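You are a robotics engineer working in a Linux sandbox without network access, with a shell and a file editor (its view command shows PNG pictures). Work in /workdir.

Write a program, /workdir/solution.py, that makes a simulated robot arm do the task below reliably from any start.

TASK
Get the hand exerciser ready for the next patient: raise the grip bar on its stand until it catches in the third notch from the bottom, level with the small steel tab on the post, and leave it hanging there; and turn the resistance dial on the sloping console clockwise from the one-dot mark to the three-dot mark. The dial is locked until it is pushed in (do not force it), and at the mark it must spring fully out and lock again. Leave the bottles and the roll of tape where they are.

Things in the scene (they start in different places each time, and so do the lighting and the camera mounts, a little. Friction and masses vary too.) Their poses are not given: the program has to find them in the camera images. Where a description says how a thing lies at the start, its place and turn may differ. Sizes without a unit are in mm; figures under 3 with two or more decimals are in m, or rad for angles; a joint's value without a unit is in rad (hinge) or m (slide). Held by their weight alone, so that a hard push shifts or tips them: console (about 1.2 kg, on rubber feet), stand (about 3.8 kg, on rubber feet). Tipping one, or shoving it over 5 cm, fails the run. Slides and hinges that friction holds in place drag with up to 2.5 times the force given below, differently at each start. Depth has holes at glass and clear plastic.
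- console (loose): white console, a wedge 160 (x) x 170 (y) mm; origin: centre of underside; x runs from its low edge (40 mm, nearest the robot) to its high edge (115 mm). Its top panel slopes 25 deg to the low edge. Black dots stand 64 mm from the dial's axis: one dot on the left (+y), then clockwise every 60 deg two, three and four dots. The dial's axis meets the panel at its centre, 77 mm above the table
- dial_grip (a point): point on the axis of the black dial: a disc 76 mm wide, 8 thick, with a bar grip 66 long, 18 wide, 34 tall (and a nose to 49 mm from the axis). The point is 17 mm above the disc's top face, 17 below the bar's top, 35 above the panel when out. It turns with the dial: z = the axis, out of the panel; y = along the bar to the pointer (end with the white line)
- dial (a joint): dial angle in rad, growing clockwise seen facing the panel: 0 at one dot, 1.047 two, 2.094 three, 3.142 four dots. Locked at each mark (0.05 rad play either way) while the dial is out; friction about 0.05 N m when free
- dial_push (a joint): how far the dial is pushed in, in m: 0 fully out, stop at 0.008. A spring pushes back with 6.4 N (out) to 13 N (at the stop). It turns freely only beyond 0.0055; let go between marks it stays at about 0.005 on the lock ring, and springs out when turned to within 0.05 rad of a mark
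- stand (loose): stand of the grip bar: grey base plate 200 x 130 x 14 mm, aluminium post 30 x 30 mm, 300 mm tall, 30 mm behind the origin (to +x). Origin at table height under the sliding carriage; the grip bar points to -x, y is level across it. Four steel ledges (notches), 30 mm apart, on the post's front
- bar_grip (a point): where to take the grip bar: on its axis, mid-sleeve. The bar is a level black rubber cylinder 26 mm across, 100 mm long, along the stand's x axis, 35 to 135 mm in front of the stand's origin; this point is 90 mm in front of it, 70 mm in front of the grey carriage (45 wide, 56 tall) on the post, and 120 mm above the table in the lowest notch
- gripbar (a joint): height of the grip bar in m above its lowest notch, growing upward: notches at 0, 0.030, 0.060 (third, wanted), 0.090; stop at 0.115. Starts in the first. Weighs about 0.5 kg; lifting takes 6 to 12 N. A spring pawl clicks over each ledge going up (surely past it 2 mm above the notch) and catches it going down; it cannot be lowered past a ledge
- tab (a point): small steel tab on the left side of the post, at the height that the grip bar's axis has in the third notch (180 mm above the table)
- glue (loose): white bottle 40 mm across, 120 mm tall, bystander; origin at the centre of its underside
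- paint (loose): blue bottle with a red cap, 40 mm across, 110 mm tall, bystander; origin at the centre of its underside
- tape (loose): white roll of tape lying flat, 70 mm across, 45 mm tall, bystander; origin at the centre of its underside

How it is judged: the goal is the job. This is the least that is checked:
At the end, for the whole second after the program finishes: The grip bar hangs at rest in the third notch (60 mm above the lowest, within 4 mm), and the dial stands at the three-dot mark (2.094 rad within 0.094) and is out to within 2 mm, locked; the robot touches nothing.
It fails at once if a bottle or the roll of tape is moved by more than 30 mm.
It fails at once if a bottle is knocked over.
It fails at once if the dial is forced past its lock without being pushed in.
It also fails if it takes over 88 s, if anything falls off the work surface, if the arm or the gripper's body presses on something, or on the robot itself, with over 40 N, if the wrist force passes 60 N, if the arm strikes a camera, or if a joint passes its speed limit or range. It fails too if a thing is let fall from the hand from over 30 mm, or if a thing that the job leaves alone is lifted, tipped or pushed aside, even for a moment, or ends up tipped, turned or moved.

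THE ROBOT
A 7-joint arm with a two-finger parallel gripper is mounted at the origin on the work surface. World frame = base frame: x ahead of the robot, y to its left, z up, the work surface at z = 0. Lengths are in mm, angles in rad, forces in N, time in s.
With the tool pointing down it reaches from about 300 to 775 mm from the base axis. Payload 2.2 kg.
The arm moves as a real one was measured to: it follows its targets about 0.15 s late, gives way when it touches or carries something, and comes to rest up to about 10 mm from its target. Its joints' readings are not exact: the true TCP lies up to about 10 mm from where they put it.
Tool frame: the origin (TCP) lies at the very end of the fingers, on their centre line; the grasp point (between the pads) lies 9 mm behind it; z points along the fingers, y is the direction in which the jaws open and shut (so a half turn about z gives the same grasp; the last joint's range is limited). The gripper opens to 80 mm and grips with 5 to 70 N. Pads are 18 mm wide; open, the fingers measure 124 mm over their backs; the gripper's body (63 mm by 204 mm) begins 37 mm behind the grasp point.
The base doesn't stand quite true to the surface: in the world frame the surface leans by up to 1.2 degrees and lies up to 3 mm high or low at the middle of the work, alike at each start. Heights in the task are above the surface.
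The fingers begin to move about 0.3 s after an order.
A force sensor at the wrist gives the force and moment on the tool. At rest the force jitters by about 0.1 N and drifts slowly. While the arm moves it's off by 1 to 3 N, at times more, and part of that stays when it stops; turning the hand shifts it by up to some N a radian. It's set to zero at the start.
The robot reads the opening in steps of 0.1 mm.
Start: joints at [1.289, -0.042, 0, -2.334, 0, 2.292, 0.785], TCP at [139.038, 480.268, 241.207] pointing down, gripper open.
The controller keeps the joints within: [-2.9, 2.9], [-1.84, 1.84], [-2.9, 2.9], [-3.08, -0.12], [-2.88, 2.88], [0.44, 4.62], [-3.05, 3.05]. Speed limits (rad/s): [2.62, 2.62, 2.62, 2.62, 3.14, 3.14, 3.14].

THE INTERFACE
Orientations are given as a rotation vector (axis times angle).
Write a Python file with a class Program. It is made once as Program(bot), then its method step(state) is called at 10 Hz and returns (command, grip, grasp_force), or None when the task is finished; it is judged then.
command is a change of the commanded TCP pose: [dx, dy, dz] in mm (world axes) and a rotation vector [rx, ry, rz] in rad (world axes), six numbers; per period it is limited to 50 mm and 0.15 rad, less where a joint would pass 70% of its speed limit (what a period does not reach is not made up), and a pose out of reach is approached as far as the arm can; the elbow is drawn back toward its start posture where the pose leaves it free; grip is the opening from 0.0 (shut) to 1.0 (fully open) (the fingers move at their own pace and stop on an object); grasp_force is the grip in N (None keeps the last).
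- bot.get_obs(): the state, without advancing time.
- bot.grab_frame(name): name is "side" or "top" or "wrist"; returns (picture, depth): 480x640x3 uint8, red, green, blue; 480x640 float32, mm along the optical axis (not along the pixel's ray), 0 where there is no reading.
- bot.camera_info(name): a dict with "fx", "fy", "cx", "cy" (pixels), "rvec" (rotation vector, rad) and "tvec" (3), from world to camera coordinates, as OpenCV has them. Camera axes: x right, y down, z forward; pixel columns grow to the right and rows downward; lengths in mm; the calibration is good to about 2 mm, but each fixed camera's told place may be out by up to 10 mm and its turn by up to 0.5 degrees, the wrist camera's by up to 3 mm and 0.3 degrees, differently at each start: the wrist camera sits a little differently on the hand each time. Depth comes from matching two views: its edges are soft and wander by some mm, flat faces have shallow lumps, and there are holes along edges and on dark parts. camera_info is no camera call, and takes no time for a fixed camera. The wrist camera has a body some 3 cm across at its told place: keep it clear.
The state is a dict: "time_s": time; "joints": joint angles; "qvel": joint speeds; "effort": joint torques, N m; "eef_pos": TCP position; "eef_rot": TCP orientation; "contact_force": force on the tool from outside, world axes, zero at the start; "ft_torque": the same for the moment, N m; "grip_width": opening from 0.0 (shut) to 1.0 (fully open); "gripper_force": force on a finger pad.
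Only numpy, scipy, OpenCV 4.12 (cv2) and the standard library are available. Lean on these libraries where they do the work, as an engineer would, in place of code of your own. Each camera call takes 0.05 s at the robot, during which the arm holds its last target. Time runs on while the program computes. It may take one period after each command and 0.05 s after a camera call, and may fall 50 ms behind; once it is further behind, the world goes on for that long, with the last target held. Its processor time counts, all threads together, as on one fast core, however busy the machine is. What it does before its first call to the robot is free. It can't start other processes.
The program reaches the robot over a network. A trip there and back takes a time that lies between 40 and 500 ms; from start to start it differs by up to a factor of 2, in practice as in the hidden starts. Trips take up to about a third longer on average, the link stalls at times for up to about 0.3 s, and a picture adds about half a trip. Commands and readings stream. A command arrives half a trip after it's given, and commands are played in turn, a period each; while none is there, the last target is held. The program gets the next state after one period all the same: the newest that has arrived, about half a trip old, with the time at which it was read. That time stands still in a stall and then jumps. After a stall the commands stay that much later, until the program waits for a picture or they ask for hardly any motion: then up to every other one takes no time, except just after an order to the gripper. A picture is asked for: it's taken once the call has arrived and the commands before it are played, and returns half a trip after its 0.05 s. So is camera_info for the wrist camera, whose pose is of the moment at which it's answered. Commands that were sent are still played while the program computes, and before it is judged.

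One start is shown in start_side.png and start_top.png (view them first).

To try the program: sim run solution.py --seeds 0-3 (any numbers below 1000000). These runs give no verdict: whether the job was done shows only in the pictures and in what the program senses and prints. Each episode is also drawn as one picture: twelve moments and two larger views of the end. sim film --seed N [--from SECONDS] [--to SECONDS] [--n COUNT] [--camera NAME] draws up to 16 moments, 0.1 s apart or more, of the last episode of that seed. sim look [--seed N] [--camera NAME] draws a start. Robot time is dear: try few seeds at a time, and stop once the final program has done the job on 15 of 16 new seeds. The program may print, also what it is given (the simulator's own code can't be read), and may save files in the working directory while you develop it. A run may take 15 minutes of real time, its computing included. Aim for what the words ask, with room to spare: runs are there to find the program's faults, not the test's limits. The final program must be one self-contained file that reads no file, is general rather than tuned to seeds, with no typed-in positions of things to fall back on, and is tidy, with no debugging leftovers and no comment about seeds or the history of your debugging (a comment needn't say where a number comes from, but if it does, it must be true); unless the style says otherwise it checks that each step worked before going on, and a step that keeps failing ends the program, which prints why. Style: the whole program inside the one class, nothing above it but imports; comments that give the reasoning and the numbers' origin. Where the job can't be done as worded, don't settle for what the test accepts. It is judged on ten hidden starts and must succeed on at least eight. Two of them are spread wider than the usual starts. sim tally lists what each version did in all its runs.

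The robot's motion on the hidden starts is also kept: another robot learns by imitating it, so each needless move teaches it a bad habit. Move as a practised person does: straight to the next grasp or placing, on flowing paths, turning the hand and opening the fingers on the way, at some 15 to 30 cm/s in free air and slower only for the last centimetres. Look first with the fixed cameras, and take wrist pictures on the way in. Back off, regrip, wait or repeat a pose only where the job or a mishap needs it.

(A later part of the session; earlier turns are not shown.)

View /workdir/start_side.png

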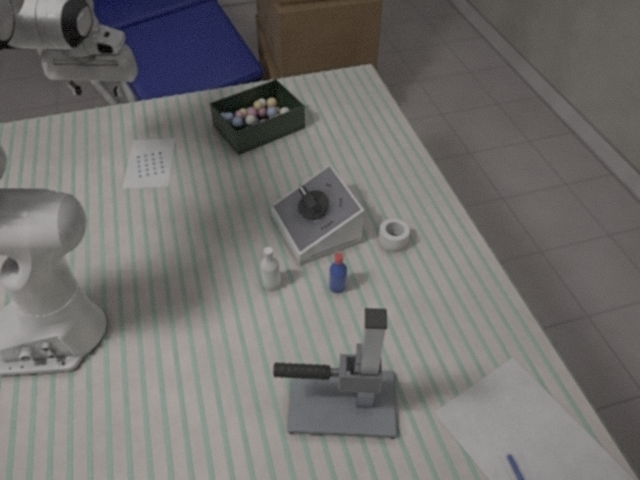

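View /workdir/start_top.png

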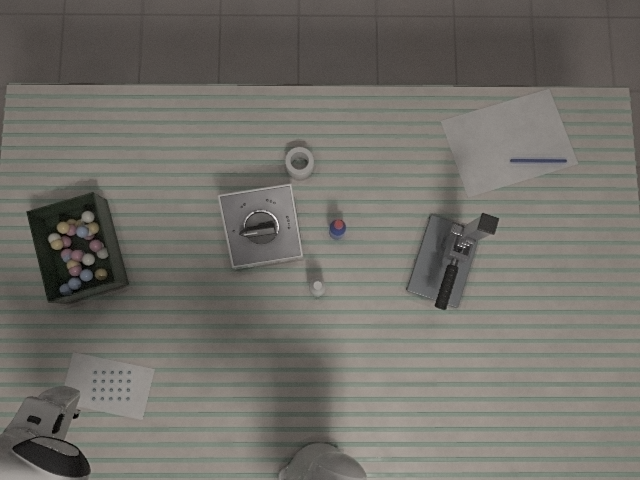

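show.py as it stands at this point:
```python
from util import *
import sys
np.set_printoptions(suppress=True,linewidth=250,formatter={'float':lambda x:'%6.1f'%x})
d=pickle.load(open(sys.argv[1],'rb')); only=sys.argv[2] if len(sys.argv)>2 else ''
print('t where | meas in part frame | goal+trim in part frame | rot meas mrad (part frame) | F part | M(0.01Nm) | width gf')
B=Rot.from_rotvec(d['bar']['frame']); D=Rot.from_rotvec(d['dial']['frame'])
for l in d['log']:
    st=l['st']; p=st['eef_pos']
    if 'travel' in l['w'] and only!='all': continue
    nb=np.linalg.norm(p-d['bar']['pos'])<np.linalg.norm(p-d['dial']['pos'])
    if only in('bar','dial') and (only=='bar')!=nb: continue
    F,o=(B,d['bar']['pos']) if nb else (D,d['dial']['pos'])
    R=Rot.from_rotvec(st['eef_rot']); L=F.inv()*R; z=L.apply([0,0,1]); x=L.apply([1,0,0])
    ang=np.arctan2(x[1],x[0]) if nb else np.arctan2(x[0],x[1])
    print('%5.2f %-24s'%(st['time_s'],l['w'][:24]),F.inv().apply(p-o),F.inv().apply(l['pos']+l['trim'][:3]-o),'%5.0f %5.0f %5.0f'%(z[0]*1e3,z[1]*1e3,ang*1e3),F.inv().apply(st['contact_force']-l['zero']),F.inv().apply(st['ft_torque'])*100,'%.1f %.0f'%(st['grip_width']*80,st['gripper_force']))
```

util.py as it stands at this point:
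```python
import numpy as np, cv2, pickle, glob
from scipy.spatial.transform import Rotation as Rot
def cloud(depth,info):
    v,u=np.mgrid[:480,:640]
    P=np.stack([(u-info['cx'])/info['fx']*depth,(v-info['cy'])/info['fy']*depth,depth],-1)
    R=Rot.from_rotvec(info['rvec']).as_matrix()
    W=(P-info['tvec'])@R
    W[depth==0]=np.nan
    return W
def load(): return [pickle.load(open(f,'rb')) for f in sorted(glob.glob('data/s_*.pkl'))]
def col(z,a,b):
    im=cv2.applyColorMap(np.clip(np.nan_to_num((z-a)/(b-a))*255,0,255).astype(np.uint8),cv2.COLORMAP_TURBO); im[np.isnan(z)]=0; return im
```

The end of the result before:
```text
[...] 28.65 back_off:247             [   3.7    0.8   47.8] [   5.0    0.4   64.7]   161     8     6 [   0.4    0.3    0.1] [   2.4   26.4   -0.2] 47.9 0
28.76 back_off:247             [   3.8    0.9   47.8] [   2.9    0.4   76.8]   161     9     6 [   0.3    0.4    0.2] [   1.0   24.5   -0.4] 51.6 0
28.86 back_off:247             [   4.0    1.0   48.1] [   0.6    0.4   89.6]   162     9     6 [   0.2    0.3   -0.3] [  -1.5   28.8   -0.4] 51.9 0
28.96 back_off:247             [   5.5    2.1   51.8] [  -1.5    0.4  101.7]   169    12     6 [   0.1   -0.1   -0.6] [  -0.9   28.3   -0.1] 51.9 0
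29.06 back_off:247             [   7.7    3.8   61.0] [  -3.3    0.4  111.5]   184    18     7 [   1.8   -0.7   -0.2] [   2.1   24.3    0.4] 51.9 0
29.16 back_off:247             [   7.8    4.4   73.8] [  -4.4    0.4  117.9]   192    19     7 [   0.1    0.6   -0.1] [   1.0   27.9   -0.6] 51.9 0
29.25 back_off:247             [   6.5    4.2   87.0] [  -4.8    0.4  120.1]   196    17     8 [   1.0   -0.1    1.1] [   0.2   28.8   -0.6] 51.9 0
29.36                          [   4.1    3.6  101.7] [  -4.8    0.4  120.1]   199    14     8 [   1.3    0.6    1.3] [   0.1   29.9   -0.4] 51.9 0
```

```bash
cd /workdir; python3 show.py $(ls data/r_* | tail -1) | sed -n 100,150p | cut -c1-200
```

View /workdir/pics/film_11_2.png

```text
12.51 push_and_turn:175        [   3.5    2.0   20.2] [   3.1    4.2   11.5]     0     0  2092 [  -0.6   -6.7   17.0] [-125.2   96.9    6.4] 17.6 50
12.61 push_and_turn:175        [   3.5    2.0   20.2] [   3.1    4.2   12.5]     1     0  2092 [  -0.7   -6.6   15.6] [-117.8   97.7    5.2] 17.6 50
12.71 push_and_turn:175        [   3.5    2.1   20.2] [   3.1    4.2   13.5]     2    -0  2092 [  -0.4   -6.2   14.8] [-111.5   98.6    6.1] 17.6 50
12.81 push_and_turn:175        [   3.5    2.0   20.3] [   3.1    4.2   14.5]     2    -0  2092 [  -0.6   -5.9   13.7] [-105.1   98.7    4.7] 17.6 50
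12.91 push_and_turn:175        [   3.5    2.0   20.3] [   3.1    4.2   15.5]     3    -0  2092 [  -0.6   -5.5   12.4] [ -98.2  100.1    4.3] 17.6 50
13.01 push_and_turn:175        [   3.4    2.1   20.3] [   3.1    4.2   16.5]     4    -1  2092 [  -0.5   -5.2   11.3] [ -91.8  100.0    3.9] 17.6 50
13.11 push_and_turn:175        [   3.4    2.1   20.3] [   3.1    4.2   17.5]     5    -1  2092 [  -0.3   -5.3   10.8] [ -93.2  101.8    3.5] 17.6 50
13.21 push_and_turn:175        [   3.4    2.1   20.6] [   3.1    4.2   18.5]     5    -0  2092 [  -0.6   -5.5   10.4] [ -94.7  105.5    4.0] 17.6 50
13.30 push_and_turn:175        [   3.4    2.1   21.2] [   3.1    4.2   19.5]     6     0  2092 [  -0.8   -5.1   10.5] [ -96.6  107.5    3.0] 17.6 50
13.41 push_and_turn:175        [   3.4    2.1   21.9] [   3.1    4.2   20.5]     6     1  2092 [  -0.7   -5.3    9.4] [ -96.2  108.6    3.8] 17.6 50
13.51 push_and_turn:175        [   3.4    2.1   22.5] [   3.1    4.2   21.5]     7     2  2092 [  -0.5   -4.9    9.3] [ -95.9  109.8    3.9] 17.6 50
13.61 push_and_turn:175        [   3.3    2.1   23.0] [   3.1    4.2   22.5]     7     2  2092 [  -0.5   -5.3    8.6] [ -96.7  110.2    2.6] 17.6 50
13.71 push_and_turn:175        [   3.3    2.1   23.5] [   3.1    4.2   23.5]     8     3  2092 [  -0.5   -5.0    8.2] [ -98.7  111.7    3.3] 17.6 50
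13.81 push_and_turn:175        [   3.3    2.1   24.1] [   3.1    4.2   24.5]     8     4  2092 [  -0.3   -4.8    7.9] [ -99.6  113.6    3.0] 17.6 50
13.90 push_and_turn:175        [   3.3    2.1   24.6] [   3.1    4.2   25.5]     9     4  2092 [  -0.1   -4.5    7.4] [-101.2  114.9    3.5] 17.6 50
14.01 push_and_turn:175        [   3.3    2.2   25.2] [   3.1    4.2   26.5]     9     5  2092 [  -0.5   -5.0    6.9] [-102.2  115.4    2.9] 17.6 50
14.11 push_and_turn:175        [   3.3    2.2   25.7] [   3.1    4.2   27.5]     9     6  2092 [   0.1   -4.4    6.3] [-103.8  117.0    3.4] 17.6 50
14.21 push_and_turn:175        [   3.3    2.2   26.2] [   3.1    4.2   28.5]    10     6  2092 [  -0.3   -4.6    6.1] [-106.2  118.3    3.6] 17.6 50
14.31 push_and_turn:175        [   3.3    2.2   26.8] [   3.1    4.2   29.5]    10     7  2092 [  -0.2   -4.1    5.3] [-107.5  119.6    3.4] 17.6 50
14.41 push_and_turn:175        [   3.3    2.2   27.3] [   3.1    4.2   30.5]    11     8  2092 [   0.1   -4.5    5.2] [-108.5  120.3    3.6] 17.6 50
14.50 push_and_turn:175        [   3.3    2.2   27.8] [   3.1    4.2   31.5]    11     8  2092 [  -0.1   -4.5    4.8] [-110.8  121.6    3.7] 17.6 50
14.61 push_and_turn:175        [   3.2    2.2   28.3] [   3.1    4.2   32.5]    11     9  2092 [  -0.1   -4.1    4.5] [-113.5  122.0    2.7] 17.6 50
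14.71 push_and_turn:176>hold:2 [   3.2    2.1   28.4] [   3.1    4.2   32.5]    12     9  2092 [   0.8   -2.1    2.0] [ -70.6  104.6    2.6] 17.6 50
14.81 push_and_turn:176>hold:2 [   3.1    2.2   28.4] [   3.1    4.2   32.5]    12     9  2092 [   0.8   -1.9    0.3] [ -63.3  102.3    2.2] 17.6 50
14.91 push_and_turn:176>hold:2 [   3.2    2.1   28.4] [   3.1    4.2   32.5]    13    10  2092 [   1.0   -1.7    0.1] [ -57.9  100.3    2.1] 17.6 50
15.01 push_and_turn:176>hold:2 [   3.1    2.1   28.4] [   3.1    4.2   32.5]    13    10  2092 [   1.2   -1.4   -0.1] [ -53.1   97.5    2.6] 17.6 50
15.11 push_and_turn:176>hold:2 [   3.1    2.1   28.4] [   3.1    4.2   32.5]    13    10  2092 [   1.1   -1.2   -0.2] [ -50.0   95.6    2.2] 17.6 50
15.21 push_and_turn:176>hold:2 [   3.1    2.1   28.4] [   3.1    4.2   32.5]    13    11  2092 [   1.4   -0.9   -0.5] [ -47.0   92.9    2.6] 17.6 50
15.31 push_and_turn:176>hold:2 [   3.1    2.1   28.4] [   3.1    4.2   32.5]    13    11  2092 [   1.6   -0.8   -0.4] [ -45.8   90.9    2.5] 17.6 50
15.41 push_and_turn:176>hold:2 [   3.0    2.1   28.4] [   3.1    4.2   32.5]    13    11  2092 [   1.7   -0.7   -0.6] [ -41.9   88.3    1.8] 17.6 50
15.51 release:240              [   3.0    2.1   28.4] [   3.1    4.2   32.5]    12    12  2092 [   1.6   -0.4   -0.5] [ -40.0   86.0    2.2] 17.6 50
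15.61 release:240              [   3.0    2.1   28.4] [   3.1    4.2   32.5]    12    12  2092 [   1.7   -0.5   -0.5] [ -43.0   86.7    2.8] 17.6 50
15.71 release:240              [   3.0    2.1   28.4] [   3.1    4.2   32.5]    12    12  2092 [   1.8   -0.5   -0.6] [ -44.6   86.2    2.3] 17.6 50
15.81 release:240              [   3.0    2.1   28.4] [   3.1    4.2   32.5]    12    13  2092 [   1.7   -0.5   -0.7] [ -47.8   86.1    2.8] 17.6 50
15.91 release:240              [   3.2    2.3   28.4] [   3.1    4.2   32.5]    13    13  2092 [  -0.1    0.4   -0.2] [   5.7   56.2   -1.4] 19.3 0
18.11 grasp:213                [ -19.7    6.9   69.3] [ -14.2    4.1   60.1]   127    -2   -34 [  -0.2   -0.1   -0.4] [  -5.6   19.6   -0.9] 51.9 0
18.46 grasp:213                [ -20.0    5.2   62.7] [ -12.5    3.5   55.8]   139     1   -12 [  -0.1    0.3   -0.1] [   3.6   23.0   -0.6] 51.9 0
18.56 grasp:213                [ -19.8    5.1   62.6] [ -10.0    2.6   49.2]   140     1   -11 [  -0.3    0.2   -0.3] [   2.7   22.9   -0.9] 51.9 0
18.65 grasp:213                [ -19.2    4.7   62.3] [  -6.8    1.6   40.6]   142     0   -10 [  -0.1    0.2    0.3] [   3.4   23.8    0.1] 51.9 0
18.76 grasp:213                [ -17.8    3.6   59.7] [  -3.2    0.7   30.9]   146    -1    -8 [  -0.3    0.6    0.4] [   3.7   22.0   -0.8] 51.9 0
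18.86 grasp:213                [ -16.0    2.1   54.1] [   0.8   -0.1   20.8]   151    -3    -5 [  -0.0    0.8   -0.1] [   2.5   24.0   -0.8] 51.9 0
18.96 grasp:213                [ -13.5    0.5   45.8] [   3.2    0.1   10.8]   158    -6    -1 [  -0.2    1.1   -0.1] [   2.1   24.7   -0.8] 51.9 0
18.97 grasp:213                [ -13.3    0.4   45.0] [   5.4    0.4    2.1]   159    -6    -1 [  -0.3    0.7   -0.6] [   2.6   24.2   -1.0] 51.9 0
19.16 grasp:213                [  -8.7   -2.0   25.2] [   7.6    0.9   -4.6]   171    -7     5 [  -0.6   -0.1   -0.4] [   1.6   27.4   -1.5] 51.9 0
19.26 grasp:213                [  -6.9   -2.2   19.5] [   9.2    1.5   -8.9]   174    -8     7 [  -0.1   -0.8   -0.7] [   1.7   28.6   -1.3] 51.9 0
19.36 grasp:213                [  -5.4   -1.3   17.4] [  10.0    1.8  -10.3]   176    -6     7 [  -0.1    0.2   -0.2] [   5.4   25.4   -0.5] 51.9 0
19.46 grasp:219                [  -4.6   -1.0   12.6] [  10.5    2.0  -10.2]   177    -2     6 [  -0.2    0.2   -0.3] [   3.4   26.8   -0.5] 51.9 0
19.56 grasp:219                [  -3.4   -1.2    4.9] [  10.9    2.2  -10.1]   177    -0     5 [   0.2    0.1   -0.8] [   1.6   29.5   -1.1] 51.9 0
19.66 grasp:229                [  -1.2   -0.9   -2.6] [  11.3    2.4  -10.0]   177     0     4 [   0.0    0.0    0.0] [   1.2   28.9   -0.4] 51.9 0
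19.75 grasp:229                [   1.0   -0.1   -7.4] [  11.3    2.4  -10.0]   177     0     3 [   0.0    0.0    0.0] [   2.5   27.8   -0.4] 51.9 0
19.86 grasp:229                [   3.2    0.7   -9.7] [  11.0    2.3  -10.1]   177     1     2 [   0.0    0.0    0.0] [   1.8   27.7   -0.6] 51.9 0
```

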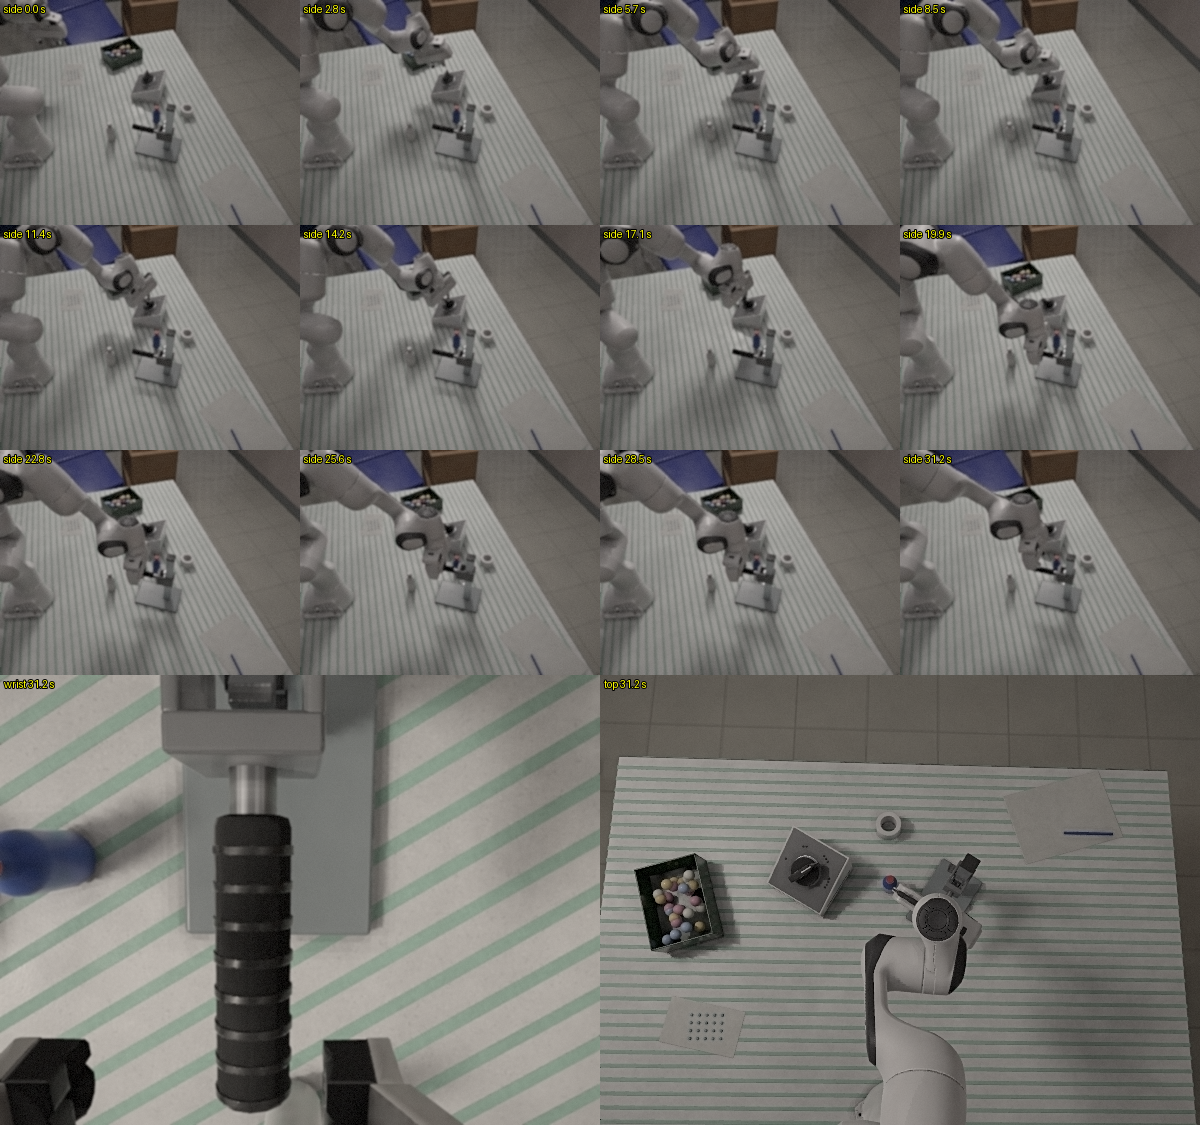

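```bash
cd /workdir; python3 -c "
from util import *
np.set_printoptions(suppress=True,linewidth=200,precision=2)
d=pickle.load(open(sorted(glob.glob('data/r_*'))[-1],'rb'))
for k,l in enumerate(d['log']):
  t=l['st']['time_s']
  if (t<3 or 9.5<t<12.5 or 15.5<t<19) and k%2==0: print(round(t,2),l['w'],l['st']['joints'],l['st']['eef_pos'].round(),l['pos'].round())
"
```

```text
0.0 travel:278 [ 1.29 -0.04  0.   -2.34 -0.    2.29  0.79] [139. 479. 241.] [140. 479. 241.]
0.37 travel:278 [ 1.29 -0.04  0.   -2.34  0.    2.29  0.79] [139. 479. 241.] [164. 466. 239.]
0.57 travel:278 [ 1.28 -0.04 -0.01 -2.34  0.    2.29  0.78] [145. 476. 240.] [211. 442. 236.]
0.76 travel:278 [ 1.24 -0.04 -0.06 -2.35  0.    2.29  0.71] [185. 458. 235.] [260. 417. 232.]
0.97 travel:278 [ 1.18 -0.04 -0.12 -2.36  0.    2.29  0.6 ] [239. 429. 232.] [308. 392. 228.]
1.17 travel:278 [ 1.12 -0.04 -0.16 -2.36  0.    2.3   0.51] [284. 402. 232.] [357. 367. 224.]
1.37 travel:278 [ 1.06 -0.03 -0.21 -2.35 -0.    2.31  0.42] [328. 373. 229.] [405. 342. 218.]
1.57 travel:278 [ 0.99  0.02 -0.24 -2.31  0.    2.32  0.35] [376. 347. 225.] [453. 317. 212.]
1.77 travel:278 [ 0.93  0.08 -0.27 -2.26 -0.    2.34  0.3 ] [422. 324. 219.] [501. 292. 203.]
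1.97 travel:278 [ 0.88  0.14 -0.29 -2.21 -0.08  2.4   0.3 ] [469. 300. 211.] [541. 272. 191.]
2.17 travel:278 [ 0.86  0.21 -0.33 -2.18 -0.24  2.49  0.41] [513. 276. 200.] [562. 261. 179.]
2.37 travel:278 [ 0.86  0.28 -0.37 -2.15 -0.4   2.57  0.55] [543. 261. 185.] [567. 258. 172.]
2.57 grasp:213 [ 0.86  0.33 -0.39 -2.13 -0.47  2.61  0.62] [557. 256. 173.] [561. 256. 170.]
2.91 grasp:213 [ 0.86  0.34 -0.39 -2.12 -0.49  2.62  0.64] [561. 257. 172.] [567. 253. 161.]
9.51 push_and_turn:169 [ 0.94  0.6  -0.54 -2.05 -0.26  2.83  1.3 ] [603. 238. 103.] [607. 234.  85.]
9.71 push_and_turn:169 [ 0.98  0.61 -0.58 -2.05 -0.17  2.83  1.51] [603. 238. 103.] [607. 234.  85.]
9.91 push_and_turn:169 [ 1.02  0.63 -0.62 -2.05 -0.09  2.83  1.71] [603. 238. 103.] [607. 234.  85.]
10.1 push_and_turn:169 [ 1.05  0.64 -0.64 -2.05 -0.02  2.84  1.9 ] [603. 238. 103.] [607. 234.  85.]
10.31 push_and_turn:169 [ 1.08  0.65 -0.67 -2.05  0.03  2.84  2.07] [603. 238. 103.] [607. 234.  85.]
10.51 push_and_turn:169 [ 1.09  0.66 -0.68 -2.05  0.06  2.84  2.2 ] [603. 237. 103.] [607. 234.  85.]
10.71 push_and_turn:170>hold:251 [ 1.09  0.66 -0.68 -2.05  0.06  2.84  2.29] [603. 237. 103.] [607. 234.  85.]
10.91 push_and_turn:170>hold:251 [ 1.09  0.66 -0.68 -2.05  0.06  2.84  2.32] [603. 237. 103.] [607. 234.  85.]
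11.11 push_and_turn:170>hold:251 [ 1.09  0.66 -0.68 -2.05  0.06  2.84  2.33] [603. 238. 103.] [607. 234.  85.]
11.31 push_and_turn:170>hold:251 [ 1.09  0.66 -0.68 -2.05  0.03  2.84  2.36] [603. 238. 103.] [607. 234.  85.]
11.51 push_and_turn:175 [ 1.09  0.66 -0.68 -2.05  0.01  2.84  2.38] [604. 238. 103.] [606. 234.  86.]
11.71 push_and_turn:175 [ 1.09  0.66 -0.68 -2.05 -0.01  2.84  2.39] [604. 238. 103.] [606. 234.  88.]
11.91 push_and_turn:175 [ 1.08  0.65 -0.67 -2.05 -0.03  2.84  2.41] [603. 238. 103.] [605. 235.  90.]
12.11 push_and_turn:175 [ 1.07  0.65 -0.66 -2.05 -0.05  2.84  2.43] [603. 238. 103.] [604. 235.  92.]
12.3 push_and_turn:175 [ 1.07  0.65 -0.66 -2.05 -0.07  2.84  2.44] [603. 238. 103.] [603. 236.  94.]
15.51 release:240 [ 0.98  0.58 -0.58 -2.07 -0.3   2.84  2.61] [600. 240. 110.] [594. 241. 114.]
15.71 release:240 [ 0.97  0.58 -0.57 -2.07 -0.31  2.84  2.62] [600. 240. 110.] [594. 241. 114.]
15.91 release:240 [ 0.97  0.58 -0.57 -2.07 -0.32  2.84  2.63] [600. 240. 110.] [594. 241. 114.]
16.1 travel:278 [ 0.97  0.58 -0.56 -2.07 -0.33  2.84  2.64] [599. 243. 110.] [590. 242. 123.]
16.3 travel:278 [ 0.96  0.58 -0.56 -2.07 -0.34  2.84  2.64] [599. 243. 111.] [569. 235. 161.]
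16.51 travel:278 [ 0.97  0.53 -0.56 -2.07 -0.37  2.82  2.65] [598. 248. 130.] [547. 194. 186.]
16.71 travel:278 [ 0.93  0.38 -0.54 -2.14 -0.36  2.71  2.56] [581. 223. 167.] [529. 145. 199.]
16.79 travel:278 [ 0.87  0.31 -0.51 -2.18 -0.31  2.67  2.44] [571. 200. 178.] [513.  93. 207.]
17.11 travel:278 [ 0.67  0.14 -0.41 -2.28 -0.13  2.55  2.04] [542. 134. 200.] [498.  40. 211.]
17.31 travel:278 [ 0.6   0.1  -0.4  -2.32 -0.08  2.5   1.87] [528.  99. 199.] [485. -13. 211.]
17.51 travel:278 [ 0.5   0.03 -0.41 -2.38 -0.08  2.49  1.68] [514.  39. 204.] [475. -57. 204.]
17.71 travel:278 [ 0.41 -0.04 -0.43 -2.46 -0.13  2.5   1.54] [493. -11. 206.] [471. -81. 192.]
17.91 travel:278 [ 0.34 -0.07 -0.45 -2.52 -0.18  2.57  1.43] [477. -57. 201.] [472. -85. 184.]
18.11 grasp:213 [ 0.28 -0.08 -0.45 -2.57 -0.19  2.64  1.35] [469. -80. 192.] [468. -82. 184.]
18.56 grasp:213 [ 0.24 -0.06 -0.41 -2.58 -0.19  2.68  1.33] [468. -81. 185.] [471. -85. 174.]
18.76 grasp:213 [ 0.22 -0.05 -0.39 -2.58 -0.19  2.69  1.32] [469. -84. 182.] [476. -91. 156.]
18.96 grasp:213 [ 0.19 -0.01 -0.37 -2.58 -0.19  2.75  1.31] [471. -89. 168.] [481. -95. 136.]
```

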